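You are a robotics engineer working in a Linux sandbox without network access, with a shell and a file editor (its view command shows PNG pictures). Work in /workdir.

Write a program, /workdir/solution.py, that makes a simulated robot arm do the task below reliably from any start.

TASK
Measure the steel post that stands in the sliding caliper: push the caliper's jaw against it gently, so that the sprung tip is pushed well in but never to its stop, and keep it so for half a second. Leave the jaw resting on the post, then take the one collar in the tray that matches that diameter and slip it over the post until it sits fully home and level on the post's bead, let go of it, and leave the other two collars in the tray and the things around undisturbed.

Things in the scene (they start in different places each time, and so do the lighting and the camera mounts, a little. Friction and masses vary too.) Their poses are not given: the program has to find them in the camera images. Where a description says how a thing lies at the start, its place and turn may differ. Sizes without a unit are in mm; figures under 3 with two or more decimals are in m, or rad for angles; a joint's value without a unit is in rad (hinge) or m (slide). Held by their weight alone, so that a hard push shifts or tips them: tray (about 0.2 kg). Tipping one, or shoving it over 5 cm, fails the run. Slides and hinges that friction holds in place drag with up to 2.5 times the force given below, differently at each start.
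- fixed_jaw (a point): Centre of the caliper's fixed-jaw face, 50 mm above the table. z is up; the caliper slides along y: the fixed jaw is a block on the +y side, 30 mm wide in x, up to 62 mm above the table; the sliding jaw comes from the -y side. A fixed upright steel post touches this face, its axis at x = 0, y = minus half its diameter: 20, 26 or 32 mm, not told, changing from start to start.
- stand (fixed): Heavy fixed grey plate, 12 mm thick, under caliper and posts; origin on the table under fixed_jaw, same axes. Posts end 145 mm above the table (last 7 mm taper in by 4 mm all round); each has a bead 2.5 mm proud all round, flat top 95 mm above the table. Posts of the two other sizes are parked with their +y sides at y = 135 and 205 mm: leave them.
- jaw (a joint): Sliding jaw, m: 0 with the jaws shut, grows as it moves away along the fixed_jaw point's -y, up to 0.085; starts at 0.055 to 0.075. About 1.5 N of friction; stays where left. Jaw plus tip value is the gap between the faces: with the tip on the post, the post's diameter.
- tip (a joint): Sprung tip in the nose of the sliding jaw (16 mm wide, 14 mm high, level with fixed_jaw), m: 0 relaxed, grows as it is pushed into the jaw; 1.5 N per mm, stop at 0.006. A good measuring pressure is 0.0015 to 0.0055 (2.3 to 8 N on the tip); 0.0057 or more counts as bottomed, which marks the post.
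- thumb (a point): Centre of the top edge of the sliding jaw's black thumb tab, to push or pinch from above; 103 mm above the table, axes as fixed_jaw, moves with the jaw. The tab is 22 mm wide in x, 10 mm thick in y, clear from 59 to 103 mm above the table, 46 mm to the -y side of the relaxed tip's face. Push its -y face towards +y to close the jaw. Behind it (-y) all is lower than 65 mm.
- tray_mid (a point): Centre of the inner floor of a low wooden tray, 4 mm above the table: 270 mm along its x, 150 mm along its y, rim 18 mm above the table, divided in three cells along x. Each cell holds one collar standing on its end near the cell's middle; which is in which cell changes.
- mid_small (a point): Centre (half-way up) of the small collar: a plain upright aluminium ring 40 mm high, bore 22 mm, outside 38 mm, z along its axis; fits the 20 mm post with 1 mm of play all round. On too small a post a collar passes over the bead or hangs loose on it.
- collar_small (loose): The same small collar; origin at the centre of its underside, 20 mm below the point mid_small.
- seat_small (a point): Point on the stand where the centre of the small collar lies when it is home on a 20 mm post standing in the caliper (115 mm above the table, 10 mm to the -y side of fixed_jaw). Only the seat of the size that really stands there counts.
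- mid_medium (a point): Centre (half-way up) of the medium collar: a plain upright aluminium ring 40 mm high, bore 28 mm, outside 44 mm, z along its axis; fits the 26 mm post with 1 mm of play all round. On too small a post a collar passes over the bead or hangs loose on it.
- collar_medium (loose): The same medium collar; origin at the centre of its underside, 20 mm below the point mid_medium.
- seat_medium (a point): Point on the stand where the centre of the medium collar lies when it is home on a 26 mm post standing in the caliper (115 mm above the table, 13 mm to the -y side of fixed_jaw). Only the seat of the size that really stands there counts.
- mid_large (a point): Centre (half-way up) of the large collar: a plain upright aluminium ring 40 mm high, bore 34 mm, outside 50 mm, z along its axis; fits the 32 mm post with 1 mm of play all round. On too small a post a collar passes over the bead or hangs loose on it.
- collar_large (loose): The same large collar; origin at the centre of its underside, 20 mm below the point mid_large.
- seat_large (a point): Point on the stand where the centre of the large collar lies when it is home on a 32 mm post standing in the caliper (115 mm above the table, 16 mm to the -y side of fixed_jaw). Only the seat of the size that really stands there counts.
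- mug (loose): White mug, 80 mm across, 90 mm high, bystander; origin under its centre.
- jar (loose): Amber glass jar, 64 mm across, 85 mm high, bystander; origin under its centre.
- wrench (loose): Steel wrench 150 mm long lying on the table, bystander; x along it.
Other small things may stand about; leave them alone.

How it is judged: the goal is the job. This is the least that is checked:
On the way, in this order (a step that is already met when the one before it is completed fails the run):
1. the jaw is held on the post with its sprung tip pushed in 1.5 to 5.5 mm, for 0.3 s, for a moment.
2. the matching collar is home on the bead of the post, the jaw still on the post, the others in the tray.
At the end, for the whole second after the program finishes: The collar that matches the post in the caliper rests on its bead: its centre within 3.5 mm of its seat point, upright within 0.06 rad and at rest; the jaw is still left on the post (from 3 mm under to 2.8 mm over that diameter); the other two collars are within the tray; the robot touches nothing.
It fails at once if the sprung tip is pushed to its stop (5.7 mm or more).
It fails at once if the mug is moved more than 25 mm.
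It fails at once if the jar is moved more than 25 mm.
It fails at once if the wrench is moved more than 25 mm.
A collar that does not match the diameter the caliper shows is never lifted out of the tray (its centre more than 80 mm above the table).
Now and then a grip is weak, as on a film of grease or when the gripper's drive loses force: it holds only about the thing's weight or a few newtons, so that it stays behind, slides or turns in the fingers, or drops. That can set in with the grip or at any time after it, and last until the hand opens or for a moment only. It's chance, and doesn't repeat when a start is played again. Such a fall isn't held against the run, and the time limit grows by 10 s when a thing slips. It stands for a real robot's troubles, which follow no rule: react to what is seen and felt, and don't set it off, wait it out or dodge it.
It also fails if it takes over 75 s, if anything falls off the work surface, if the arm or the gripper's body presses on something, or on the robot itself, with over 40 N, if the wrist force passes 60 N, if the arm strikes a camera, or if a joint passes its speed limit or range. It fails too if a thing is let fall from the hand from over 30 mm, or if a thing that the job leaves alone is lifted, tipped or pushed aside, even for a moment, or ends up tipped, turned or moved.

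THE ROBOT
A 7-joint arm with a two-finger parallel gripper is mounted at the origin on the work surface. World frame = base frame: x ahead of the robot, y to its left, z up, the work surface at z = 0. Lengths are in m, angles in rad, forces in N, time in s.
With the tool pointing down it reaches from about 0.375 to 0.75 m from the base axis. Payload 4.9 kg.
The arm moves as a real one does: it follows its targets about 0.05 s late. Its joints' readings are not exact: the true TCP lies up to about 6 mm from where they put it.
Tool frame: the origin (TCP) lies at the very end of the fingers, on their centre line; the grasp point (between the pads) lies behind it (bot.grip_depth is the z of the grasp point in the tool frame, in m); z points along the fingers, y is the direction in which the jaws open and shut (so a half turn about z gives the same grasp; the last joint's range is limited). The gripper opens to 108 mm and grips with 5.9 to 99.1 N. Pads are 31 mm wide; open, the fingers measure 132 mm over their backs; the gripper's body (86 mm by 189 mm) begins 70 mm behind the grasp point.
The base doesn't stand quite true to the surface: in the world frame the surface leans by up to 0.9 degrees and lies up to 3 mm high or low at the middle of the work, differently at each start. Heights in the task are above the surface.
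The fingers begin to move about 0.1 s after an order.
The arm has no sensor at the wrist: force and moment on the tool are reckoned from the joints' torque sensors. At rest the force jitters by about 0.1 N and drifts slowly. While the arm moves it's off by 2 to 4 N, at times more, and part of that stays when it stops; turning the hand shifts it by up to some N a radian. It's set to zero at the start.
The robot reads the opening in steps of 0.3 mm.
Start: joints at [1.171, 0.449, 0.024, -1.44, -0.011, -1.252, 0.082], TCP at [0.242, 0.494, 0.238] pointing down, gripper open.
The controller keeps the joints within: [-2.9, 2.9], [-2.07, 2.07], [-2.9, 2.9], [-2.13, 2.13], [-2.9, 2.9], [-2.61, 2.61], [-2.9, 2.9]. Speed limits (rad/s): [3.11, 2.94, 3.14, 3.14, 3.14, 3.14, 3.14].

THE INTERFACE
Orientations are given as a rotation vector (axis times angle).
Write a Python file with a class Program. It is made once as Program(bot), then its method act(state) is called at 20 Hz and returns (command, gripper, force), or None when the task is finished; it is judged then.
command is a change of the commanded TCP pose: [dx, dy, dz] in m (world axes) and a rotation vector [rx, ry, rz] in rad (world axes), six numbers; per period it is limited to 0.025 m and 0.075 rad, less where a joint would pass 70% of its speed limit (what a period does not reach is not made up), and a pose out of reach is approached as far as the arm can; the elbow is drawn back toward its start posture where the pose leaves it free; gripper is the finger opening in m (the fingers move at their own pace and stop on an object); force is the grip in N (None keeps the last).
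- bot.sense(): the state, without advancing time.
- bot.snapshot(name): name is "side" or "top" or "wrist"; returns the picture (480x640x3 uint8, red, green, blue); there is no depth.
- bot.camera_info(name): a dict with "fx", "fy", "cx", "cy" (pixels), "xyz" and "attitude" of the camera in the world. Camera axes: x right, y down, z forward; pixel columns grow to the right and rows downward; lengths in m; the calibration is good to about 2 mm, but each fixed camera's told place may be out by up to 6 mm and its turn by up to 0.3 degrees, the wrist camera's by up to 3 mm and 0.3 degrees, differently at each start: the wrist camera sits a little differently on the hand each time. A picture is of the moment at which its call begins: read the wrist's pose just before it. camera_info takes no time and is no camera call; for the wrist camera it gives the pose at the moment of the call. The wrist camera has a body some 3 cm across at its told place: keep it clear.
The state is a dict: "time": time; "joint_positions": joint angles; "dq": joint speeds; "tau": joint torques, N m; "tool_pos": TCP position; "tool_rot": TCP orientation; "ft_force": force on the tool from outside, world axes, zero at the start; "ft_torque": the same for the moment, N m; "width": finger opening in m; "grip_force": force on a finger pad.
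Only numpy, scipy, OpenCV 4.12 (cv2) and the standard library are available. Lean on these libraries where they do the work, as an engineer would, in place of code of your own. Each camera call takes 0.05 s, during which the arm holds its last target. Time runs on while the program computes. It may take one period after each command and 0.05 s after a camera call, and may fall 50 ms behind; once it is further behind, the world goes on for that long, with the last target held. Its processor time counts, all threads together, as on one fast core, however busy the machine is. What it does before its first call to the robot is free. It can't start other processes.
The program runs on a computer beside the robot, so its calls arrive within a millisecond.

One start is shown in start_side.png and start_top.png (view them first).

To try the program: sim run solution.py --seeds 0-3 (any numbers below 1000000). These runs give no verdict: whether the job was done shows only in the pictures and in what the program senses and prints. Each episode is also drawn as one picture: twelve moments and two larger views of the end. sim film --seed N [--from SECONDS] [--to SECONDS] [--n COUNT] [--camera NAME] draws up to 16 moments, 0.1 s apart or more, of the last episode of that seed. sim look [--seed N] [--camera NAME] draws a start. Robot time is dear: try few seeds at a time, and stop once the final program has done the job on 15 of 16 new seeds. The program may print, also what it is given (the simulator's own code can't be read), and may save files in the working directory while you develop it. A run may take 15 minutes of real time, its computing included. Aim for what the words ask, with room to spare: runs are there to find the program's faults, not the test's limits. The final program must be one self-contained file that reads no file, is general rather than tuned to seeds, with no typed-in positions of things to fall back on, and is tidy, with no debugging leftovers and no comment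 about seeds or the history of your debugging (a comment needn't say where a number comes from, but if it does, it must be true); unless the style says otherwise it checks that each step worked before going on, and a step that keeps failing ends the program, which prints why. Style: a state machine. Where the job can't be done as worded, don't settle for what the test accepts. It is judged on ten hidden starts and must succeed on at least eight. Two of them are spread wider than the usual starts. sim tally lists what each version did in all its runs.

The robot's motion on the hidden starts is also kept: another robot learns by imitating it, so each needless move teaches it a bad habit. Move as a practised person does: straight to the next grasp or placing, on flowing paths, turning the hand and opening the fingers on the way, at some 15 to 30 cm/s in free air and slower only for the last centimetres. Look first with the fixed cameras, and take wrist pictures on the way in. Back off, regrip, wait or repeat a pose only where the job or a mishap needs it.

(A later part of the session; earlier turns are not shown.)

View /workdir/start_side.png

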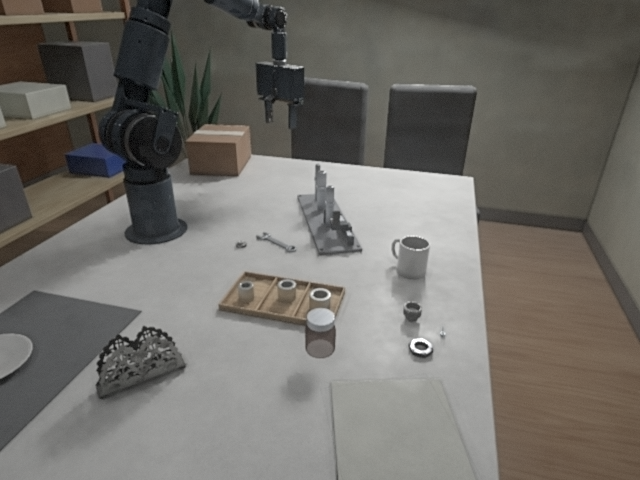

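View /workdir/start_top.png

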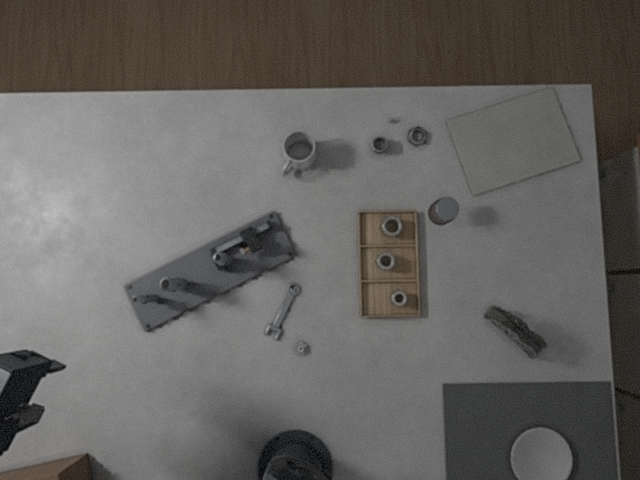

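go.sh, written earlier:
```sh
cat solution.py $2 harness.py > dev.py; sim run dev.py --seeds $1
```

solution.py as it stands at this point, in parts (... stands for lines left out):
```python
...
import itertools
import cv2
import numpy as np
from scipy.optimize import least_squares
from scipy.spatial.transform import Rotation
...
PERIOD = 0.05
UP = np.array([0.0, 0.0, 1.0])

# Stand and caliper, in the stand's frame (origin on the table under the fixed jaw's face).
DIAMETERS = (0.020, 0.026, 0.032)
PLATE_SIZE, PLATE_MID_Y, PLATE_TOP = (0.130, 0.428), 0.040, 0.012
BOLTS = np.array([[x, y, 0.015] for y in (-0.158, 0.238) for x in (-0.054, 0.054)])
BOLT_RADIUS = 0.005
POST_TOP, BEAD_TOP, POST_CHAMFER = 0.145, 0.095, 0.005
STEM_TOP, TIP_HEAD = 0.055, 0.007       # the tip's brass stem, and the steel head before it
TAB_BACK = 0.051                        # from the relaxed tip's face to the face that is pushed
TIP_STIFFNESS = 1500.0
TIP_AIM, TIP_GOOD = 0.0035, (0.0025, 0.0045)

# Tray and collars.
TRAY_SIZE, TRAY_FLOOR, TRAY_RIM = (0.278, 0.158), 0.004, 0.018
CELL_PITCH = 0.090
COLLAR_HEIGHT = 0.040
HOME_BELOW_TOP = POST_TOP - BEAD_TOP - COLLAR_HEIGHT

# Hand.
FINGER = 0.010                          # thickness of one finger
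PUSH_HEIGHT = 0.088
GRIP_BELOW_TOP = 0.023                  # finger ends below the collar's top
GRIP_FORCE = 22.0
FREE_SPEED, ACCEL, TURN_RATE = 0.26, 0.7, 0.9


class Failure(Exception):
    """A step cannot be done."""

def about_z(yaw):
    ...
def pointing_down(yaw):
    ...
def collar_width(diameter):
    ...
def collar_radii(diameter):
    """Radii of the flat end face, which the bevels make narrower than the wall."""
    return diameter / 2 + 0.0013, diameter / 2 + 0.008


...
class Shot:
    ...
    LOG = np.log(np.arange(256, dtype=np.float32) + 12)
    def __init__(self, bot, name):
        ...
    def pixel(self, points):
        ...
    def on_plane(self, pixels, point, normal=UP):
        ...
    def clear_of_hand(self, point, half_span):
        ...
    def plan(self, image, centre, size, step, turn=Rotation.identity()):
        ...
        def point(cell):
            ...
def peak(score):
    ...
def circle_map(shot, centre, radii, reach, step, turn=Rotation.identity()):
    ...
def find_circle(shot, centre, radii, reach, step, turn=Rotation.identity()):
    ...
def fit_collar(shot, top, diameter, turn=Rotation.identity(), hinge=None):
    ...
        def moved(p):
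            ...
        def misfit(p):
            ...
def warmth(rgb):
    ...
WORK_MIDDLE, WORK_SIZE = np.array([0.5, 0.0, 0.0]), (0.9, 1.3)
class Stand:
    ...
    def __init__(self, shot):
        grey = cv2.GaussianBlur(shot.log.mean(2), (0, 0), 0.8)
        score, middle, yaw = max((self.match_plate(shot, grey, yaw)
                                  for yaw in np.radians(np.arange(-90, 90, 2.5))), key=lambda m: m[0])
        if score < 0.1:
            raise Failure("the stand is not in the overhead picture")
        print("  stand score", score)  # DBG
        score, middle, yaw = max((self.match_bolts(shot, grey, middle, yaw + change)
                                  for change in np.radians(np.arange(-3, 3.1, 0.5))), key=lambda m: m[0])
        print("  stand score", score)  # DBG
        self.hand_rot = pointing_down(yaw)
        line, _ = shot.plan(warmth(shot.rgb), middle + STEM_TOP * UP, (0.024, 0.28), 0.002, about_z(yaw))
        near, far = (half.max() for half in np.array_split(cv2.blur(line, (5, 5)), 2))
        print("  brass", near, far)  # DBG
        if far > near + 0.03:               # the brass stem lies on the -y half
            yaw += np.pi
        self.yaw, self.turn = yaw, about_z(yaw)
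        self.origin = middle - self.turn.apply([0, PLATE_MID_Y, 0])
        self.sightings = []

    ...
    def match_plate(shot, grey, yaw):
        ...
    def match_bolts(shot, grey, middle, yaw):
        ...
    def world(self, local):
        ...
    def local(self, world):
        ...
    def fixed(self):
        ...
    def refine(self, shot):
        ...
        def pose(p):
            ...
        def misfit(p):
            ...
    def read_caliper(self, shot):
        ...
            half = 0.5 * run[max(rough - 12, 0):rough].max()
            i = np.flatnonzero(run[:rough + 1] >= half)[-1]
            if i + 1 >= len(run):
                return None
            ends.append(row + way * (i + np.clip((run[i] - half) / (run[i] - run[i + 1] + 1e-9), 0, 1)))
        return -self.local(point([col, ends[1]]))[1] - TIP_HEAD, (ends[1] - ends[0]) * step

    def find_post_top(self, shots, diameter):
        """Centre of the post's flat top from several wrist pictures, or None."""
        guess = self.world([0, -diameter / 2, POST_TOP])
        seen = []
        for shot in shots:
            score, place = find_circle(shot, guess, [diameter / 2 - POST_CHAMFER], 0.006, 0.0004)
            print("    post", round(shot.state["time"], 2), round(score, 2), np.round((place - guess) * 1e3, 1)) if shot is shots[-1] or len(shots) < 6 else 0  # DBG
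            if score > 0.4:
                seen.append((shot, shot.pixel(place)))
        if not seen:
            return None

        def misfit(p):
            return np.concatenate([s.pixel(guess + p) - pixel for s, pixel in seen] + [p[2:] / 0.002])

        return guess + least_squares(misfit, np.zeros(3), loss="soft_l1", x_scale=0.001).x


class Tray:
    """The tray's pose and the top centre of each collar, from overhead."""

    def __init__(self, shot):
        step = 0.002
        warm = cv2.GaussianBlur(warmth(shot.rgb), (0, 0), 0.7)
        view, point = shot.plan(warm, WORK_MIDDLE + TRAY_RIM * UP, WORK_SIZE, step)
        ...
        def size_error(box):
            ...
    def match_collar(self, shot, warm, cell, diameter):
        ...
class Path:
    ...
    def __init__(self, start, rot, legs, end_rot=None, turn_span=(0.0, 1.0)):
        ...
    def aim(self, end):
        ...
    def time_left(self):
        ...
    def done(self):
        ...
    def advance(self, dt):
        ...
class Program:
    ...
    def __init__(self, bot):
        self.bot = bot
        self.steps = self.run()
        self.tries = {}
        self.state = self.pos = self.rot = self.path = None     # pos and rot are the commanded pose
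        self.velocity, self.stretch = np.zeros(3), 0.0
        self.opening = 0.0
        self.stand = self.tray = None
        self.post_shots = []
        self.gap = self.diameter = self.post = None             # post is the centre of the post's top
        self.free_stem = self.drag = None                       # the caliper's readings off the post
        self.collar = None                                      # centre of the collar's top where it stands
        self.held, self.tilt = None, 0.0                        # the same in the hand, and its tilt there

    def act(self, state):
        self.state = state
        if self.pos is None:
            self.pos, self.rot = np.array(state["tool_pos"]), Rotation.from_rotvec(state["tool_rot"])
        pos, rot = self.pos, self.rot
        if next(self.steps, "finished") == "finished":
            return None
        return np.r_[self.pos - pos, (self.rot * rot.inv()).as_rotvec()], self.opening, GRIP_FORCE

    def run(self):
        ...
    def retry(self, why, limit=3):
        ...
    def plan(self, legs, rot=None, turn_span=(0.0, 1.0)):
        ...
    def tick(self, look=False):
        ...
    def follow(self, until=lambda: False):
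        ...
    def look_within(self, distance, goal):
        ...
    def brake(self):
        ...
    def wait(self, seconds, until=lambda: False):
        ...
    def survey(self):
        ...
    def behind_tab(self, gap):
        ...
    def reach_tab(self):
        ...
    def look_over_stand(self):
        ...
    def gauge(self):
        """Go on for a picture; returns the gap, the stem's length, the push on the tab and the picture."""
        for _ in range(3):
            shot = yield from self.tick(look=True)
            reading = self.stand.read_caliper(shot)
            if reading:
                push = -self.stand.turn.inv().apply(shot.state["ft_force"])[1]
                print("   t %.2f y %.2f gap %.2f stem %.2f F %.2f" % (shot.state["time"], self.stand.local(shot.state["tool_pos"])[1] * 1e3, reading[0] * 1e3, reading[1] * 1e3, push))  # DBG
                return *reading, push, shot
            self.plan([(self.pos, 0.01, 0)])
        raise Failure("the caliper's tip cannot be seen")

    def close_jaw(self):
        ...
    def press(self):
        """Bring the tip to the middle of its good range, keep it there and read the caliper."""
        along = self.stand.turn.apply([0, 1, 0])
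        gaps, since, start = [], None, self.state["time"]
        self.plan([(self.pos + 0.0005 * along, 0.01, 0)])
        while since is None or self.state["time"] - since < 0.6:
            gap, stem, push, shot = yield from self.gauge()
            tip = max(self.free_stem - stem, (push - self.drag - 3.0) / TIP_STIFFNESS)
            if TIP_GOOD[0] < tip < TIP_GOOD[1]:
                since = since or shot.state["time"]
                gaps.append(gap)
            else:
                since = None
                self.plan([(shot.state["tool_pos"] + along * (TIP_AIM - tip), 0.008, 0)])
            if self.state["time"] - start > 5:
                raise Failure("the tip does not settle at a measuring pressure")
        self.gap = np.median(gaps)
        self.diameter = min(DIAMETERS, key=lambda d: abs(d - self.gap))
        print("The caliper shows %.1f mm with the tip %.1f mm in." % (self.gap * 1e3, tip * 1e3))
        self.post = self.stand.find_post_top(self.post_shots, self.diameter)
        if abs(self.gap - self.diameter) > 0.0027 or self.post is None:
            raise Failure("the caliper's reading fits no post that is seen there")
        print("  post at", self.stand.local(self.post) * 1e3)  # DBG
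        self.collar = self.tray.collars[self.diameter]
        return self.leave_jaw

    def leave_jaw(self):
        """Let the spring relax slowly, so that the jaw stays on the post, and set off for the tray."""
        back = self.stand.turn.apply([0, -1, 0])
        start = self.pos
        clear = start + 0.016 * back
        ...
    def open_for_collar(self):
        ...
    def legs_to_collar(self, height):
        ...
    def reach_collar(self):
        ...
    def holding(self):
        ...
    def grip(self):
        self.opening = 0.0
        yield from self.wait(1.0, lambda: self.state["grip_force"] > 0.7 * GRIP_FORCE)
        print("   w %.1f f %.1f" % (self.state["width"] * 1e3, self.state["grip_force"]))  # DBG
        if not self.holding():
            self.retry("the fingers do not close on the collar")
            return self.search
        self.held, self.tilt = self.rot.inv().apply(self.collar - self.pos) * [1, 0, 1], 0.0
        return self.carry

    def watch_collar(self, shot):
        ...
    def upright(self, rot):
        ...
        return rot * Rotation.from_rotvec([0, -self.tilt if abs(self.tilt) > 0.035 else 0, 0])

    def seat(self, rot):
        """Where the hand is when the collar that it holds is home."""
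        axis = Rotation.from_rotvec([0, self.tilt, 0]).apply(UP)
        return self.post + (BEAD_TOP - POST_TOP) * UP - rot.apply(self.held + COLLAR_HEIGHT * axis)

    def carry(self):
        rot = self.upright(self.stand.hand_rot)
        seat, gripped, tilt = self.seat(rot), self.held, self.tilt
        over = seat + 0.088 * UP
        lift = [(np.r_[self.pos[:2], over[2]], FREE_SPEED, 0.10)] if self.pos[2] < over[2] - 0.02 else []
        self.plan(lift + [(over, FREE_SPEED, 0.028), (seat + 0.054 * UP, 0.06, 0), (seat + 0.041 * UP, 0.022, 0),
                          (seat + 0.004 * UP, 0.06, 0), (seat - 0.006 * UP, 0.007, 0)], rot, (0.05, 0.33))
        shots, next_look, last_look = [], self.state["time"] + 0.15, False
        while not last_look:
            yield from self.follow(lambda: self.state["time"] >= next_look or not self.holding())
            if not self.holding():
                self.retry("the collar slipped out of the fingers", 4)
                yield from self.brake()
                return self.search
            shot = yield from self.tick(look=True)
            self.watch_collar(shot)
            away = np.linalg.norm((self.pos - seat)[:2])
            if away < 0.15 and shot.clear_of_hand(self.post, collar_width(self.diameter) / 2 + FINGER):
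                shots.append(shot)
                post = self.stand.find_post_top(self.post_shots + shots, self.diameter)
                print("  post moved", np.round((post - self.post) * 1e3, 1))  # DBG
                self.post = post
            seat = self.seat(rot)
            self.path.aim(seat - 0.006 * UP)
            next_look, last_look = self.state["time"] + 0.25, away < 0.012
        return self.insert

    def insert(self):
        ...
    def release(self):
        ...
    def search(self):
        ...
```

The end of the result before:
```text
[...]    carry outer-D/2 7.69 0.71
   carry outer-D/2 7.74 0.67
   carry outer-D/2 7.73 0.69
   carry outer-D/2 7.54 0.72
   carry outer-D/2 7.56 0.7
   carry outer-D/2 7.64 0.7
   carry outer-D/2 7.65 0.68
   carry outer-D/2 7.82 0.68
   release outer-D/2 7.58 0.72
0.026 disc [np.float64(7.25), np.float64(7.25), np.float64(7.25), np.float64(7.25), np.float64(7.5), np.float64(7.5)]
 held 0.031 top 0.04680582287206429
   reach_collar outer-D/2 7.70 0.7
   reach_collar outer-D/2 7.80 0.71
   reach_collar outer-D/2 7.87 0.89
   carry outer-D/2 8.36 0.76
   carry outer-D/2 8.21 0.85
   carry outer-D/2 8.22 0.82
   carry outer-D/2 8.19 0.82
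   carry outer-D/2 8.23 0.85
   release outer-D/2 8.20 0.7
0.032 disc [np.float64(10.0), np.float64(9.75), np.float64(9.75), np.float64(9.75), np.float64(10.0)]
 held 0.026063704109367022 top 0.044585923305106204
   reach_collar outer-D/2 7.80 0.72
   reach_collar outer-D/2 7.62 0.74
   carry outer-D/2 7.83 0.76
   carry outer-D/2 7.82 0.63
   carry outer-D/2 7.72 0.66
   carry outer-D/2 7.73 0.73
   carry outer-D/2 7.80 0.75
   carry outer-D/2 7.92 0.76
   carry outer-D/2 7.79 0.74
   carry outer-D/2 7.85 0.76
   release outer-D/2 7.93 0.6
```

```bash
cd /workdir; python3 - <<'E'
s=open('solution.py').read()
s=s.replace("POST_TOP, BEAD_TOP, POST_CHAMFER = 0.145, 0.095, 0.005","POST_TOP, BEAD_TOP = 0.145, 0.095")
s=s.replace("return diameter / 2 + 0.0013, diameter / 2 + 0.008\n",'''return diameter / 2 + 0.0012, 0.52 * diameter + 0.0072


def post_top_radius(diameter):
    """Radius of the flat that shows on a post's tapered, rounded end."""
    return 0.46 * diameter - 0.0048
''')
a=s.index('    def find_post_top');b=s.index('class Tray')
s=s[:a]+'''    def drift(self, shot):
        """How far along the caliper the bolt nearest the thumb tab shows from its fitted place."""
        score, place = find_circle(shot, self.world(BOLTS[self.far_side]), [BOLT_RADIUS], 0.004, 0.0005)
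        return self.local(place)[1] - BOLTS[0, 1] if score > 0.4 else 0.0

    def sight_post(self, shot, diameter):
        """How well a picture shows the top of a post of this size in the caliper, and at which pixel."""
        guess = self.world([0, -diameter / 2, POST_TOP])
        score, place = find_circle(shot, guess, [post_top_radius(diameter)], 0.005, 0.0004)
        return score, shot, shot.pixel(place)

    def post_top(self, sightings, diameter):
        """Centre of the post's top from its sightings."""
        guess = self.world([0, -diameter / 2, POST_TOP])

        def misfit(p):
            return np.concatenate([shot.pixel(guess + p) - pixel for score, shot, pixel in sightings
                                   if score > 0.4] + [p / [0.01, 0.01, 0.001]])

        return guess + least_squares(misfit, np.zeros(3), loss="soft_l1", x_scale=0.001).x


'''+s[b:]
s=s.replace('''        if far > near + 0.03:               # the brass stem lies on the -y half
            yaw += np.pi
''','''        flipped = far > near + 0.03         # the brass stem lies on the -y half
        yaw += np.pi * flipped
        self.far_side = 0 if flipped else 1     # the bolt on the wrist camera's side
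''')
a=s.index('        self.gap = np.median(gaps)\n');b=s.index('        self.collar = self.tray.collars')
s=s[:a]+'''        self.gap = np.median(gaps)
        reading = self.gap + self.stand.drift(shot)
        print("The caliper shows %.1f mm with the tip %.1f mm in." % (reading * 1e3, tip * 1e3))
        # The size of the post's top confirms the reading, and settles one that falls between two sizes.
        seen = {d: [self.stand.sight_post(shot, d) for shot in self.post_shots[-3:]]
                for d in DIAMETERS if abs(d - reading) < 0.004}
        scores = {d: np.median([sighting[0] for sighting in seen[d]]) for d in seen}
        print("  raw", self.gap, scores)  # DBG
        if max(scores.values(), default=0) < 0.35:
            raise Failure("the caliper's reading fits no post that is seen there")
        self.diameter = max(scores, key=scores.get)
        self.post_sightings = seen[self.diameter]
        self.post = self.stand.post_top(self.post_sightings, self.diameter)
        print("  post at", self.stand.local(self.post) * 1e3)  # DBG
'''+s[b:]
s=s.replace("        self.post_shots = []\n","        self.post_shots, self.post_sightings = [], []\n")
s=s.replace("(shot.state[\"tool_pos\"] + along * (TIP_AIM - tip), 0.008, 0)","(shot.state[\"tool_pos\"] + along * (TIP_AIM - tip), 0.01, 0)")
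s=s.replace('''        gaps, since, start = [], None, self.state["time"]
        self.plan([(self.pos + 0.0005 * along, 0.01, 0)])
''','''        gaps, since, start = [], None, self.state["time"]
        self.plan([(self.pos + 0.001 * along, 0.01, 0)])
''').replace("TIP_AIM, TIP_GOOD = 0.0035, (0.0025, 0.0045)","TIP_AIM, TIP_GOOD = 0.0037, (0.0027, 0.0045)")
s=s.replace("self.opening, GRIP_FORCE\n","self.opening, self.force\n").replace("        self.opening = 0.0\n        self.stand","        self.opening, self.force = 0.0, GRIP_FORCE\n        self.stand")
s=s.replace("GRIP_FORCE = 22.0","GRIP_FORCE, TIGHT_FORCE = 22.0, 45.0")
s=s.replace('''        self.opening = 0.0
        yield from self.wait(1.0, lambda: self.state["grip_force"] > 0.7 * GRIP_FORCE)''','''        self.opening, self.force = 0.0, GRIP_FORCE
        yield from self.wait(1.0, lambda: self.state["grip_force"] > 0.3 * GRIP_FORCE and self.holding())''')
a=s.index('    def carry(self)')
s=s[:a]+'''    def lost(self):
        self.retry("the collar slipped out of the fingers", 4)
        yield from self.brake()
        return self.search

    def carry(self):
        """Take the collar to just over the post, watching how it sits in the hand."""
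        rot = self.upright(self.stand.hand_rot)
        seat, tilt = self.seat(rot), self.tilt
        over = seat + 0.088 * UP
        lift = [(np.r_[self.pos[:2], over[2]], FREE_SPEED, 0.10)] if self.pos[2] < over[2] - 0.015 else []
        self.plan(lift + [(over, FREE_SPEED, 0.028), (seat + 0.054 * UP, 0.06, 0), (seat + 0.041 * UP, 0.022, 0),
                          (seat + 0.002 * UP, 0.06, 0), (seat - 0.007 * UP, 0.008, 0)], rot, (0.05, 0.33))
        depths, next_look, away = [], self.state["time"] + 0.1, 1.0
        while away > 0.012 or self.pos[2] > over[2] - 0.004 and not depths:
            yield from self.follow(lambda: self.state["time"] >= next_look or not self.holding())
            if not self.holding():
                return self.lost
            shot = yield from self.tick(look=True)
            if not self.watch_collar(shot):
                self.retry("the collar cannot be made out in the hand", 12)
            depths.append(self.held[2])
            away, next_look = np.linalg.norm((self.pos - seat)[:2]), self.state["time"] + 0.25
            slid = depths[-1] - np.median(depths[:3]) > 0.005 or depths[-1] > -0.6 * GRIP_BELOW_TOP
            turned = abs(self.tilt - tilt) > 0.06
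            if slid or turned or shot.state["grip_force"] < 0.7 * GRIP_FORCE:
                self.force = TIGHT_FORCE
                if np.linalg.norm((self.pos - self.collar)[:2]) < 0.4 * away or abs(self.tilt) > 0.45:
                    self.retry("the grip is weak", 4)
                    yield from self.brake()
                    return self.set_down
            if away < 0.15 and shot.clear_of_hand(self.post, collar_width(self.diameter) / 2 + FINGER):
                self.post_sightings.append(self.stand.sight_post(shot, self.diameter))
                post = self.stand.post_top(self.post_sightings, self.diameter)
                print("  post moved", np.round((post - self.post) * 1e3, 1), np.round((shot.on_plane(self.post_sightings[-1][2], post) - post) * 1e3, 1))  # DBG
                self.post = post
            change = self.seat(rot) - seat
            if turned or away < 0.03 and np.linalg.norm(change) > 0.005:
                self.retry("the collar moved in the fingers", 4)
                yield from self.brake()
                return self.carry
            seat = seat + change
            self.path.aim(seat - 0.007 * UP)
        return self.insert

    def insert(self):
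        """Go on down the post, giving way to sideways force, until the bead is felt."""
        seat, depth = self.path.end + self.path.wanted_shift + 0.007 * UP, self.held[2]
        yield from self.follow(lambda: self.pos[2] < seat[2] + 0.058 or not self.holding())
        free, checked, height = [], False, self.state["tool_pos"][2] - seat[2]
        while not self.path.done() and self.holding():
            shot = yield from self.tick(look=height < 0.036 and not checked)
            height = self.state["tool_pos"][2] - seat[2]
            if height > 0.052 or not free:
                free.append(self.state["ft_force"])
            force = self.state["ft_force"] - np.mean(free, axis=0)
            if np.linalg.norm(force) > 4: print("   h %.1f" % (height * 1e3), np.round(force, 1), np.round((self.pos - seat)[:2] * 1e3, 1), self.state["width"], round(self.state["grip_force"], 1))  # DBG
            side = force * [1, 1, 0]
            if (size := np.linalg.norm(side)) > 3:
                self.path.wanted_shift = self.path.shift + side / size * min((size - 3) * 2e-4, 0.002)
            if shot:
                checked = True
                self.watch_collar(shot)
            if height > 0.012 and (force[2] > 15 or self.held[2] < depth - 0.009):
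                self.retry("the collar catches on the post")
                return self.back_off
            if force[2] > (5 if height < 0.004 else 15):
                break
        print("   stop h %.1f" % (height * 1e3))  # DBG
        return self.release

    def back_off(self):
        """Lift the collar off the post, and draw it aside so that the post can be seen anew."""
        above = np.r_[self.pos[:2], self.seat(self.rot)[2] + 0.088]
        self.plan([(above, 0.1, 0.015), (above + self.stand.turn.apply([0, -0.08, 0]), FREE_SPEED, 0)])
        yield from self.follow()
        shot = yield from self.tick(look=True)
        self.post_sightings = [self.stand.sight_post(shot, self.diameter)] * 2 + self.post_sightings[:1]
        self.post = self.stand.post_top(self.post_sightings, self.diameter)
        self.watch_collar(shot)
        return self.carry

    def let_go(self):
        self.pos = np.r_[self.pos[:2], max(self.pos[2], self.state["tool_pos"][2])]
        self.velocity = np.zeros(3)
        self.open_for_collar()
        yield from self.wait(0.7, lambda: self.state["width"] > self.opening - 0.012)

    def release(self):
        yield from self.let_go()
        self.plan([(self.pos + 0.07 * UP, 0.2, 0)])
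        yield from self.follow()
        return self.verify

    def verify(self):
        shot = yield from self.tick(look=True)
        home = self.post - HOME_BELOW_TOP * UP
        score, top = find_circle(shot, home, collar_radii(self.diameter), 0.008, 0.0007)
        top, _, share = fit_collar(shot, top, self.diameter)
        print("  end %.2f" % score, np.round((top - home) * 1e3, 1), share)  # DBG
        if share > 0.35 and np.linalg.norm((top - home)[:2]) < 0.005 and abs(top[2] - home[2]) < 0.008:
            return None
        self.retry("the collar is not home on the post", 2)
        return self.search

    # ---- mishaps

    def set_down(self):
        """Stand the collar where it was taken from, to grip it anew."""
        rot = self.upright(pointing_down(self.tray.yaw))
        goal = self.collar - rot.apply(self.held)
        height = max(self.pos[2] - goal[2], 0.0)
        above = [(goal + height * UP, FREE_SPEED, 0.5 * height)] if height > 0.03 else []
        self.plan(above + [(goal + min(0.008, height) * UP, 0.15, 0), (goal - 0.003 * UP, 0.02, 0)], rot, (0.0, 0.6))
        yield from self.follow(lambda: self.pos[2] < goal[2] + 0.012 or not self.holding())
        rest = self.state["ft_force"][2]
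        yield from self.follow(lambda: self.state["ft_force"][2] > rest + 6 or not self.holding())
        yield from self.brake()
        yield from self.let_go()
        return self.search

    def find_standing(self, shot, centre, reach):
        """Top centre of the collar if it stands upright near centre in a wrist picture, else None."""
        others = [top for d, top in self.tray.collars.items() if d != self.diameter]
        score, point = circle_map(shot, centre, collar_radii(self.diameter), reach, 0.0012)
        for _ in range(4):
            best, cell = peak(score)
            cv2.circle(score, np.round(cell).astype(int).tolist(), 15, -1.0, -1)
            top, _, share = fit_collar(shot, point(cell), self.diameter)
            print("  standing?", round(best, 2), np.round(top * 1e3), share)  # DBG
            if (best > 0.3 and share > 0.5 and abs(top[2] - centre[2]) < 0.016 and np.hypot(*top[:2]) < 0.77
                    and all(np.linalg.norm((top - other)[:2]) > 0.032 for other in others)):
                return top
        return None

    def search(self):
        self.open_for_collar()
        yield from self.wait(0.7, lambda: self.state["width"] > self.opening - 0.004)
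        self.plan([(self.pos, 0.1, 0)])
        shot = yield from self.tick(look=True)
        level = self.tray.collars[self.diameter][2]
        top = self.find_standing(shot, np.r_[self.pos[:2], level], 0.13)
        if top is None:
            yield from self.wait(1)
            Shot(self.bot, "wrist"); Shot(self.bot, "top")  # DBG
            raise Failure("the collar is lost")
        self.collar = top
        goal = top - GRIP_BELOW_TOP * UP
        aside, height = np.linalg.norm((goal - self.pos)[:2]), self.pos[2] - goal[2]
        if aside < 0.008 and height < 0.06:
            self.plan([(goal + 0.5 * height * UP, 0.1, 0.01), (goal, 0.08, 0)], pointing_down(self.tray.yaw))
            yield from self.follow()
            return self.grip
        height = max(height, 0.07)
        self.plan([(np.r_[self.pos[:2], goal[2] + height], FREE_SPEED, 0.02)] + self.legs_to_collar(height),
                  pointing_down(self.tray.yaw), (0.0, 0.5))
        return self.reach_collar
'''
s=s.replace('''                print("   t %.2f y %.2f gap''','''                if self.tag != "close_jaw" and int(shot.state["time"] * 10) % 3 == 0: print("   t %.2f y %.2f gap''')
open('solution.py','w').write(s)
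E
sh go.sh 3-8 > o.txt; grep -v "stand score\|brass\|  tray\|^ *[0-9]* \[" o.txt
```

```text
seed 3: ran (16.52 s, 0.12 s of it while the program computed)
  peaks (forces smoothed over 0.04 s; joint_speed as a share of its limit): {'wrist_N': 8.1, 'joint_speed': 0.22}
  printed:
    0.00 survey
      stand [0.50852245 0.1932165  0.        ] 0.5235987755982988 tray [ 0.55381836 -0.25783911  0.        ] 0.1713791266127771
    0.00 reach_tab
    3.22 close_jaw
    5.27 press
       t 5.47 y -89.10 gap 31.91 stem 12.00 F 6.53
       t 5.77 y -88.24 gap 31.76 stem 11.25 F 7.84
       t 6.07 y -88.20 gap 31.81 stem 11.19 F 7.66
    The caliper shows 31.4 mm with the tip 3.4 mm in.
      raw 0.03179598078876735 {0.032: np.float64(0.8173598647117615)}
      post at [ -2.56388818 -15.0359965  144.91696409]
    6.27 leave_jaw
       t 6.67 y -91.99 gap 32.01 stem 13.50 F -1.67
    7.07 reach_collar
      collar [0.66, 0.71, 0.8] [ 635.9 -235.4   40.3] [-2.8 -3.3 -3.7] 0.7734375
      collar [0.64, 0.68, 0.79] [ 635.8 -235.    40.2] [-0.1  0.4 -0.1] 0.796875
    9.37 grip
       w 50.4 f 22.0
    9.72 carry
      held 9.87 [  2.1   0.  -28.6] 1.4 0.67 0 0 0.050402 22.0
      held 10.17 [  2.1   0.4 -27.1] 0.3 0.65 0 0 0.050402 22.0
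      held 10.47 [  2.2   0.6 -27.2] 0.1 0.69 0 0 0.050402 22.0
      held 10.77 [  2.6   0.5 -28.2] -0.1 0.73 0 0 0.050402 22.0
      held 11.07 [  1.5   0.5 -26.8] 1.1 0.69 0 0 0.050402 22.0
      held 11.37 [  1.4   0.4 -26.4] 1.0 0.69 0 0 0.050402 22.0
      held 11.67 [  1.7   0.4 -27. ] 1.3 0.64 0 0 0.050402 22.0
      post moved [ 0.  -0.1 -0.1] [ 0.2 -0.3  0. ]
      held 11.97 [  1.7   0.4 -26.9] 1.2 0.7 0 0 0.050402 22.0
      post moved [ 0.   0.1 -0. ] [0.1 0.2 0. ]
      held 12.27 [  2.    0.3 -27.6] 1.4 0.67 0 0 0.050402 22.0
    12.27 insert
      held 13.37 [  2.7   0.3 -29.3] 3.9 0.63 0 0 0.050402 22.0
       h 24.6 [2.8 2.7 3. ] [0. 0.] 0.050402 22.0
       h 21.9 [2.9 3.8 2.7] [0. 0.] 0.050402 22.0
       h 18.7 [3.8 4.9 2.1] [0.1 0.1] 0.050402 22.0
       h 15.6 [4.2 4.3 1.7] [0.3 0.3] 0.050402 22.0
       h 12.6 [4.4 4.1 2.7] [0.4 0.5] 0.050402 22.0
       h 9.5 [3.8 3.2 2.3] [0.5 0.6] 0.050402 22.0
       h 6.5 [2.2 3.  3.2] [0.6 0.7] 0.050402 22.0
       h 3.7 [3.8 3.6 3.2] [0.7 0.7] 0.050402 22.0
       h 1.8 [4.6 3.7 2.3] [0.8 0.8] 0.050402 22.0
       h 1.0 [4.4 3.7 3.1] [0.9 0.9] 0.050402 22.0
       h 0.7 [4.2 3.4 3.4] [1.1 1.1] 0.050402 22.0
       h 0.5 [4.3 3.4 3.4] [1.2 1.2] 0.050402 22.0
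       h 0.2 [3.5 3.3 3.1] [1.3 1.3] 0.050402 22.0
       h -0.2 [3.3 3.2 3. ] [1.4 1.3] 0.050402 22.0
       h -0.6 [2.7 3.  2.7] [1.5 1.4] 0.050402 22.0
       h -0.8 [ 0.7  2.8 10.8] [1.5 1.5] 0.050402 22.0
       stop h -0.8
    14.22 release
    15.12 verify
      end 0.52 [0.4 0.5 0.1] 0.7578125
    Done: the collar is home on the 32 mm post.
    saved 4
seed 4: ran (16.59 s, 0.09 s of it while the program computed)
  peaks (forces smoothed over 0.04 s; joint_speed as a share of its limit): {'wrist_N': 30.11, 'joint_speed': 0.27}
  printed:
    0.00 survey
      stand [0.59022971 0.20247562 0.        ] 0.12217304763960306 tray [ 0.52406897 -0.13182758  0.        ] 0.2629947476544314
    0.00 reach_tab
    3.24 close_jaw
    6.69 press
       t 6.99 y -76.14 gap 18.45 stem 11.91 F 5.27
       t 7.29 y -75.74 gap 18.36 stem 11.66 F 5.39
       t 7.59 y -75.74 gap 18.29 stem 11.70 F 5.22
    The caliper shows 18.8 mm with the tip 3.1 mm in.
      raw 0.018311858177185066 {0.02: np.float64(0.7590934634208679)}
      post at [ 7.45476485e-02 -8.47111873e+00  1.45115596e+02]
    7.59 leave_jaw
    8.39 reach_collar
      collar [0.83, 0.61, 0.47] [ 527.5 -124.6   48.5] [ 4.6 -4.9  4.5] 0.8671875
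      collar [0.82, 0.59, 0.46] [ 527.3 -124.5   48.2] [-0.2  0.1 -0.2] 0.828125
    10.29 grip
       w 36.4 f 22.0
    10.64 carry
      held 10.79 [  2.7   0.5 -27. ] 0.4 0.67 0 0 0.036366 22.0
      held 11.09 [  3.3   0.4 -27.5] -1.9 0.76 0 0 0.036366 22.0
      held 11.39 [  3.6   0.5 -28.1] -2.1 0.73 0 0 0.036366 22.0
      held 11.69 [  2.2   0.5 -26.2] -0.8 0.72 0 0 0.036366 22.0
      held 11.99 [  1.6   0.5 -25.2] -0.7 0.77 0 0 0.036366 22.0
      held 12.29 [  0.9   0.5 -23.5] -0.3 0.8 0 0 0.036366 22.0
      post moved [0.1 0.  0. ] [0.1 0.  0. ]
      held 12.59 [  1.7   0.4 -24.6] -0.5 0.8 0 0 0.036366 22.0
      post moved [ 0.1  0.  -0.1] [0.3 0.1 0. ]
      held 12.89 [  1.8   0.4 -25. ] -0.4 0.73 0 0 0.036366 22.0
    12.89 insert
       h 47.2 [3.4 2.2 3.7] [0. 0.] 0.036366 22.0
       h 46.2 [3.9 2.9 4.3] [0.1 0. ] 0.036366 22.0
       h 45.0 [5.  2.7 1.6] [0.2 0.1] 0.036366 22.0
       h 43.8 [5.2 2.6 1. ] [0.3 0.2] 0.036366 22.0
       h 42.6 [5.5 2.9 1.6] [0.5 0.3] 0.036366 22.0
       h 41.3 [5.  3.4 2. ] [0.7 0.4] 0.036366 22.0
       h 39.5 [4.6 3.1 1.9] [0.8 0.5] 0.036366 22.0
       h 36.7 [5.4 2.4 1.3] [1.  0.6] 0.036366 22.0
       h 33.4 [5.4 2.5 0.7] [1.2 0.7] 0.036366 22.0
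       h 29.9 [5.7 2.2 1.2] [1.4 0.8] 0.036366 22.0
      held 13.84 [  2.4   0.4 -26.2] 0.6 0.67 0 0 0.036366 22.0
       h 23.9 [5.5 1.7 1.4] [1.7 0.9] 0.036366 22.0
       h 21.1 [4.9 1.3 0.5] [1.9 1. ] 0.036366 22.0
       h 17.7 [4.7 1.3 1.6] [2. 1.] 0.036366 22.0
       h 14.5 [4.  0.7 1.4] [2.2 1. ] 0.036366 22.0
       h 3.2 [-3.3  1.6 38.7] [2.3 1.1] 0.036366 22.0
       stop h 3.2
    14.29 release
    15.19 verify
      end 0.48 [3.  1.  7.7] 0.65625
    Done: the collar is home on the 20 mm post.
    saved 6
seed 5: ran (20.71 s, 0.11 s of it while the program computed)
  peaks (forces smoothed over 0.04 s; joint_speed as a share of its limit): {'wrist_N': 10.92, 'joint_speed': 0.27}
  printed:
    0.00 survey
      stand [0.50705194 0.26731929 0.        ] -0.3490658503988659 tray [ 0.59043762 -0.20151837  0.        ] -0.14037508790002207
    0.00 reach_tab
    Trying again: the wrist camera does not find the caliper.
    3.41 look_over_stand
    4.91 reach_tab
    6.41 close_jaw
    9.06 press
       t 9.36 y -82.30 gap 25.49 stem 12.08 F 8.33
       t 9.66 y -81.97 gap 25.55 stem 11.67 F 8.97
       t 9.96 y -81.86 gap 25.55 stem 11.53 F 9.01
    The caliper shows 26.4 mm with the tip 3.1 mm in.
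      raw 0.025546335078775913 {0.026: np.float64(0.7984586954116821)}
      post at [ -0.55013703 -12.25701659 144.82430681]
    10.16 leave_jaw
       t 10.56 y -85.35 gap 25.49 stem 12.74 F -1.70
    10.96 reach_collar
      collar [0.7, 0.78, 0.61] [ 587.3 -217.    42.5] [ 2.8 -8.2 -1.5] 0.8359375
      collar [0.7, 0.78, 0.6] [ 587.4 -216.7   42.4] [ 0.1  0.2 -0.1] 0.7265625
    13.46 grip
       w 43.7 f 22.0
    13.81 carry
      held 13.96 [ -0.    0.8 -22.1] 0.9 0.69 0 0 0.043703 22.0
      held 14.26 [  0.3   1.2 -21.9] -0.7 0.73 0 0 0.043703 22.0
      held 14.56 [ -0.7   1.2 -19.7] 0.0 0.76 0 0 0.043703 22.0
      held 14.86 [ -0.9   1.5 -20.1] 2.8 0.64 0 0 0.043703 22.0
      held 15.16 [ -0.9   1.4 -20.6] 0.9 0.72 0 0 0.043703 22.0
      held 15.46 [ -0.4   1.4 -21.1] 0.1 0.71 0 0 0.043703 22.0
      held 15.76 [  0.1   1.5 -22. ] 0.2 0.65 0 0 0.043703 22.0
      held 16.06 [  0.5   1.4 -22.8] 0.1 0.71 0 0 0.043703 22.0
      held 16.36 [  0.6   1.3 -22.8] 0.0 0.65 0 0 0.043703 22.0
      held 16.66 [  0.6   1.2 -23.5] 0.3 0.71 0 0 0.043703 22.0
    16.66 insert
      held 17.61 [  0.9   1.  -24. ] 2.0 0.63 0.01 0 0.043703 22.0
       h 18.9 [ 2.9  1.9 -2.5] [0. 0.] 0.043703 22.0
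       h 15.7 [ 3.7  1.7 -3.5] [0.1 0. ] 0.043703 22.0
       h 12.7 [ 4.8  1.7 -2.4] [0.1 0.1] 0.043703 22.0
       h 9.7 [ 4.3  2.8 -2.5] [0.2 0.1] 0.043703 22.0
       h 6.8 [ 5.   2.  -2.8] [0.4 0.2] 0.043703 22.0
       h 3.9 [ 4.4  1.3 -2.8] [0.5 0.3] 0.043703 22.0
       h 1.8 [ 4.9  1.1 -3.2] [0.6 0.3] 0.043703 22.0
       h 0.9 [ 4.   1.1 -2.4] [0.7 0.3] 0.043703 22.0
       h 0.0 [-0.1  0.3  7.1] [0.9 0.3] 0.043703 22.0
       stop h 0.0
    18.41 release
    19.31 verify
      end 0.50 [ 1.4 -0.3  1.9] 0.625
    Done: the collar is home on the 26 mm post.
    saved 7
seed 6: ran (16.58 s, 0.08 s of it while the program computed)
  peaks (forces smoothed over 0.04 s; joint_speed as a share of its limit): {'wrist_N': 9.94, 'joint_speed': 0.22}
  printed:
    0.00 survey
      stand [0.64833391 0.22892202 0.        ] 0.03490658503988659 tray [ 0.54860498 -0.24264847  0.        ] -0.22006166140515493
    0.00 reach_tab
    3.28 close_jaw
    5.23 press
       t 5.43 y -87.97 gap 31.09 stem 12.56 F 9.81
       t 5.73 y -86.83 gap 31.07 stem 11.45 F 11.42
       t 6.03 y -86.80 gap 30.98 stem 11.53 F 10.74
       t 6.33 y -86.80 gap 31.02 stem 11.50 F 10.62
    The caliper shows 32.4 mm with the tip 2.9 mm in.
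      raw 0.031006434719311058 {0.032: np.float64(0.8250542879104614)}
      post at [  1.31062327 -14.52114641 144.80325992]
    6.33 leave_jaw
    7.13 reach_collar
      collar [0.63, 0.72, 0.82] [ 641.8 -234.2   50.1] [-0.8 -4.5  6.1] 0.7890625
      collar [0.62, 0.72, 0.82] [ 642.  -234.3   50.4] [ 0.2 -0.   0.3] 0.875
    9.48 grip
       w 49.4 f 22.0
    9.83 carry
      held 9.98 [  0.4   1.  -21.9] -0.9 0.79 0 0 0.049445 22.0
      held 10.28 [  0.1   1.  -21.1] -0.6 0.77 0 0 0.049445 22.0
      held 10.58 [  0.6   1.  -22.3] -0.4 0.82 0 0 0.049445 22.0
      held 10.88 [  0.6   1.1 -22.1] -0.8 0.73 0 0 0.049445 22.0
      held 11.18 [  0.8   1.2 -22.5] -0.9 0.77 0 0 0.049445 22.0
      held 11.48 [  0.8   1.1 -22.4] -1.2 0.82 0 0 0.049445 22.0
      held 11.78 [  0.8   1.1 -22.5] -0.9 0.8 0 0 0.049445 22.0
      post moved [ 0.  -0.1 -0.2] [ 0.3 -0.5  0. ]
      held 12.08 [  0.8   1.1 -22.4] -0.9 0.76 0 0 0.049445 22.0
      held 12.38 [  1.   1. -23.] -0.5 0.76 0 0 0.049445 22.0
    12.38 insert
      held 13.48 [  1.    1.  -23.2] 0.3 0.77 0 0 0.049445 22.0
       h 13.8 [0.2 4.  2.3] [0. 0.] 0.049445 22.0
       h 10.8 [-0.4  4.   2.4] [0.  0.1] 0.049445 22.0
       h 7.8 [0.1 3.8 2.2] [0.  0.2] 0.049445 22.0
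       h 4.9 [0.  4.1 1. ] [0.  0.2] 0.049445 22.0
       h 2.5 [0.8 4.8 0.7] [0.  0.3] 0.049445 22.0
       h 1.4 [0.8 4.4 1. ] [0.  0.4] 0.049445 22.0
       h 1.1 [0.5 4.2 1.2] [0.1 0.5] 0.049445 22.0
       h 1.1 [-0.2  4.   1. ] [0.1 0.6] 0.049445 22.0
       h 1.0 [-0.4  3.9  1.4] [0.1 0.7] 0.049445 22.0
       h 0.6 [-1.5  3.7  7.7] [0.  0.8] 0.049445 22.0
       stop h 0.6
    14.28 release
    15.18 verify
      end 0.44 [-0.7  0.5 -1.3] 0.6796875
    Done: the collar is home on the 32 mm post.
    saved 5
seed 7: ran (19.62 s, 0.07 s of it while the program computed)
  peaks (forces smoothed over 0.04 s; joint_speed as a share of its limit): {'wrist_N': 9.84, 'joint_speed': 0.38}
  printed:
    0.00 survey
      stand [0.58517955 0.28329889 0.        ] -0.39269908169872414 tray [ 0.48446991 -0.16255884  0.        ] 0.06807646031509451
    0.00 reach_tab
    Trying again: the wrist camera does not find the caliper.
    3.48 look_over_stand
    4.97 reach_tab
    6.47 close_jaw
    8.53 press
       t 8.72 y -89.50 gap 30.81 stem 12.30 F 11.26
       t 9.03 y -89.08 gap 30.96 stem 11.75 F 11.60
       t 9.32 y -88.90 gap 30.73 stem 11.78 F 11.87
       t 9.62 y -88.77 gap 30.71 stem 11.66 F 11.87
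    The caliper shows 31.7 mm with the tip 3.0 mm in.
      raw 0.030734431102406277 {0.032: np.float64(0.5449172854423523)}
      post at [ -1.25758854 -14.81153997 145.29539714]
    9.62 leave_jaw
    10.43 reach_collar
      collar [0.65, 0.69, 0.79] [ 571.6 -134.2   46. ] [ 0.1 -3.7  2. ] 0.7890625
      collar [0.63, 0.68, 0.79] [ 571.4 -134.    45.5] [-0.2  0.2 -0.5] 0.8125
    12.62 grip
       w 48.8 f 22.0
    12.97 carry
      held 13.12 [  2.   -0.4 -26.2] 0.9 0.72 0 0 0.048807 22.0
      held 13.43 [  2.   -0.2 -26. ] 0.3 0.75 0 0 0.048807 22.0
      held 13.72 [  1.8  -0.2 -25.6] 0.5 0.75 0 0 0.048807 22.0
      held 14.03 [  2.   -0.2 -26.1] 0.3 0.71 0 0 0.048807 22.0
      held 14.32 [  1.6  -0.3 -25.2] 0.3 0.79 0 0 0.048807 22.0
      held 14.62 [  1.8  -0.4 -25.8] 0.4 0.81 0 0 0.048807 22.0
      held 14.93 [  1.8  -0.5 -26. ] 0.6 0.79 0 0 0.048807 22.0
      post moved [-0.2 -0.2  0.1] [-0.6 -0.3  0. ]
      held 15.22 [  1.9  -0.4 -26. ] 0.5 0.79 0 0 0.048807 22.0
      held 15.53 [  1.7  -0.5 -25.7] 0.5 0.78 0 0 0.048807 22.0
    15.53 insert
      held 16.48 [  2.1  -0.5 -26.6] 1.9 0.74 0 0 0.048807 22.0
       h 26.4 [2.9 2.7 0.9] [-0.  0.] 0.048807 22.0
       h 20.5 [ 4.1  3.6 -0.1] [0.1 0.1] 0.048807 22.0
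       h 17.3 [ 4.2  3.6 -0.2] [0.2 0.2] 0.048807 22.0
       h 14.3 [4.8 3.3 0. ] [0.3 0.3] 0.048807 22.0
       h 11.3 [5.1 2.9 0. ] [0.5 0.4] 0.048807 22.0
       h 8.3 [ 4.7  3.2 -0.3] [0.6 0.5] 0.048807 22.0
       h 5.3 [ 3.9  3.2 -0.7] [0.8 0.6] 0.048807 22.0
       h 2.7 [ 4.3  2.4 -0.4] [0.9 0.7] 0.048807 22.0
       h 1.2 [ 4.3  2.5 -1. ] [1.  0.7] 0.048807 22.0
       h 0.7 [ 3.8  2.9 -0.4] [1.1 0.8] 0.048807 22.0
       h 0.7 [ 3.1  2.9 -0.9] [1.2 0.9] 0.048807 22.0
       h -0.2 [0.4 0.7 7.7] [1.3 1. ] 0.048807 22.0
       stop h -0.2
    17.32 release
    18.23 verify
      end 0.47 [ 0.6  0.7 -0.6] 0.7109375
    Done: the collar is home on the 32 mm post.
    saved 8
seed 8: ran (16.55 s, 0.05 s of it while the program computed)
  peaks (forces smoothed over 0.04 s; joint_speed as a share of its limit): {'wrist_N': 10.26, 'joint_speed': 0.23}
  printed:
    0.00 survey
      stand [0.55503944 0.23552089 0.        ] -0.15707963267948966 tray [ 0.48529593 -0.17734061  0.        ] -0.21214368401018646
    0.00 reach_tab
    3.65 close_jaw
    5.80 press
       t 6.00 y -88.04 gap 29.51 stem 12.17 F 2.64
       t 6.30 y -87.61 gap 29.37 stem 11.83 F 3.51
       t 6.60 y -87.54 gap 29.38 stem 11.79 F 3.10
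    The caliper shows 31.9 mm with the tip 2.9 mm in.
      raw 0.029375200793147115 {0.032: np.float64(0.7712119817733765)}
      post at [  0.17186703 -14.65177519 144.91644038]
    6.70 leave_jaw
    7.50 reach_collar
      collar [0.64, 0.69, 0.75] [ 574.5 -174.2   46.7] [-1.9 -2.9  2.7] 0.71875
      collar [0.59, 0.65, 0.72] [ 574.4 -173.7   45.9] [-0.1  0.5 -0.8] 0.8125
    9.65 grip
       w 50.1 f 22.0
    10.00 carry
      held 10.15 [  0.4  -0.8 -24.1] -0.5 0.71 0 0 0.050083 22.0
      held 10.45 [  0.6  -0.6 -24.1] -0.1 0.79 0 0 0.050083 22.0
      held 10.75 [  1.1  -0.4 -25.8] -0.5 0.68 0 0 0.050083 22.0
      held 11.05 [  0.5  -0.4 -24.2] -0.3 0.75 0 0 0.050083 22.0
      held 11.35 [  0.5  -0.5 -23.8] -0.5 0.78 0 0 0.050083 22.0
      held 11.65 [  0.6  -0.6 -24. ] -0.4 0.82 0 0 0.050083 22.0
      held 11.95 [  0.6  -0.6 -24.1] -0.2 0.82 0 0 0.050083 22.0
      post moved [-0.1  0.2  0.1] [-0.3  1.5 -0. ]
      held 12.25 [  0.7  -0.5 -24.5] 0.1 0.79 0 0 0.050083 22.0
      held 12.55 [  0.6  -0.5 -24.5] -0.0 0.76 0 0 0.050083 22.0
    12.55 insert
       h 43.2 [0.4 4.1 0.9] [-0. -0.] 0.050083 22.0
       h 32.1 [-0.1  4.6  1.2] [0.  0.3] 0.050083 22.0
      held 13.45 [  0.8  -0.7 -24.7] 0.0 0.72 0 0 0.050083 22.0
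       h 23.2 [-0.8  5.   1.5] [0.  0.4] 0.050083 22.0
       h 19.9 [-1.   6.7  1.4] [-0.   0.6] 0.050083 22.0
       h 16.7 [-0.3  6.   0.8] [-0.   0.8] 0.050083 22.0
       h 13.7 [-1.6  5.6  0.9] [-0.1  1. ] 0.050083 22.0
       h 10.7 [-1.   6.4  0.7] [-0.1  1.2] 0.050083 22.0
       h 7.8 [-0.5  5.3  0.5] [-0.1  1.4] 0.050083 22.0
       h 4.9 [-0.1  4.5 -0.3] [-0.2  1.6] 0.050083 22.0
       h 2.4 [ 0.1  5.2 -0.4] [-0.2  1.7] 0.050083 22.0
       h 1.1 [ 0.9  4.1 -1. ] [-0.2  1.8] 0.050083 22.0
       h 0.3 [-1.9  2.   8.1] [-0.1  1.9] 0.050083 22.0
       stop h 0.3
    14.25 release
    15.15 verify
      end 0.44 [0.1 0.9 0.7] 0.640625
    Done: the collar is home on the 32 mm post.
    saved 9
seed 3 drawn, picture: /workdir/pics/film_22_3.png
seed 4 drawn, picture: /workdir/pics/film_22_4.png
seed 5 drawn, picture: /workdir/pics/film_22_5.png
seed 6 drawn, picture: /workdir/pics/film_22_6.png
seed 7 drawn, picture: /workdir/pics/film_22_7.png
seed 8 drawn, picture: /workdir/pics/film_22_8.png
6 run
```

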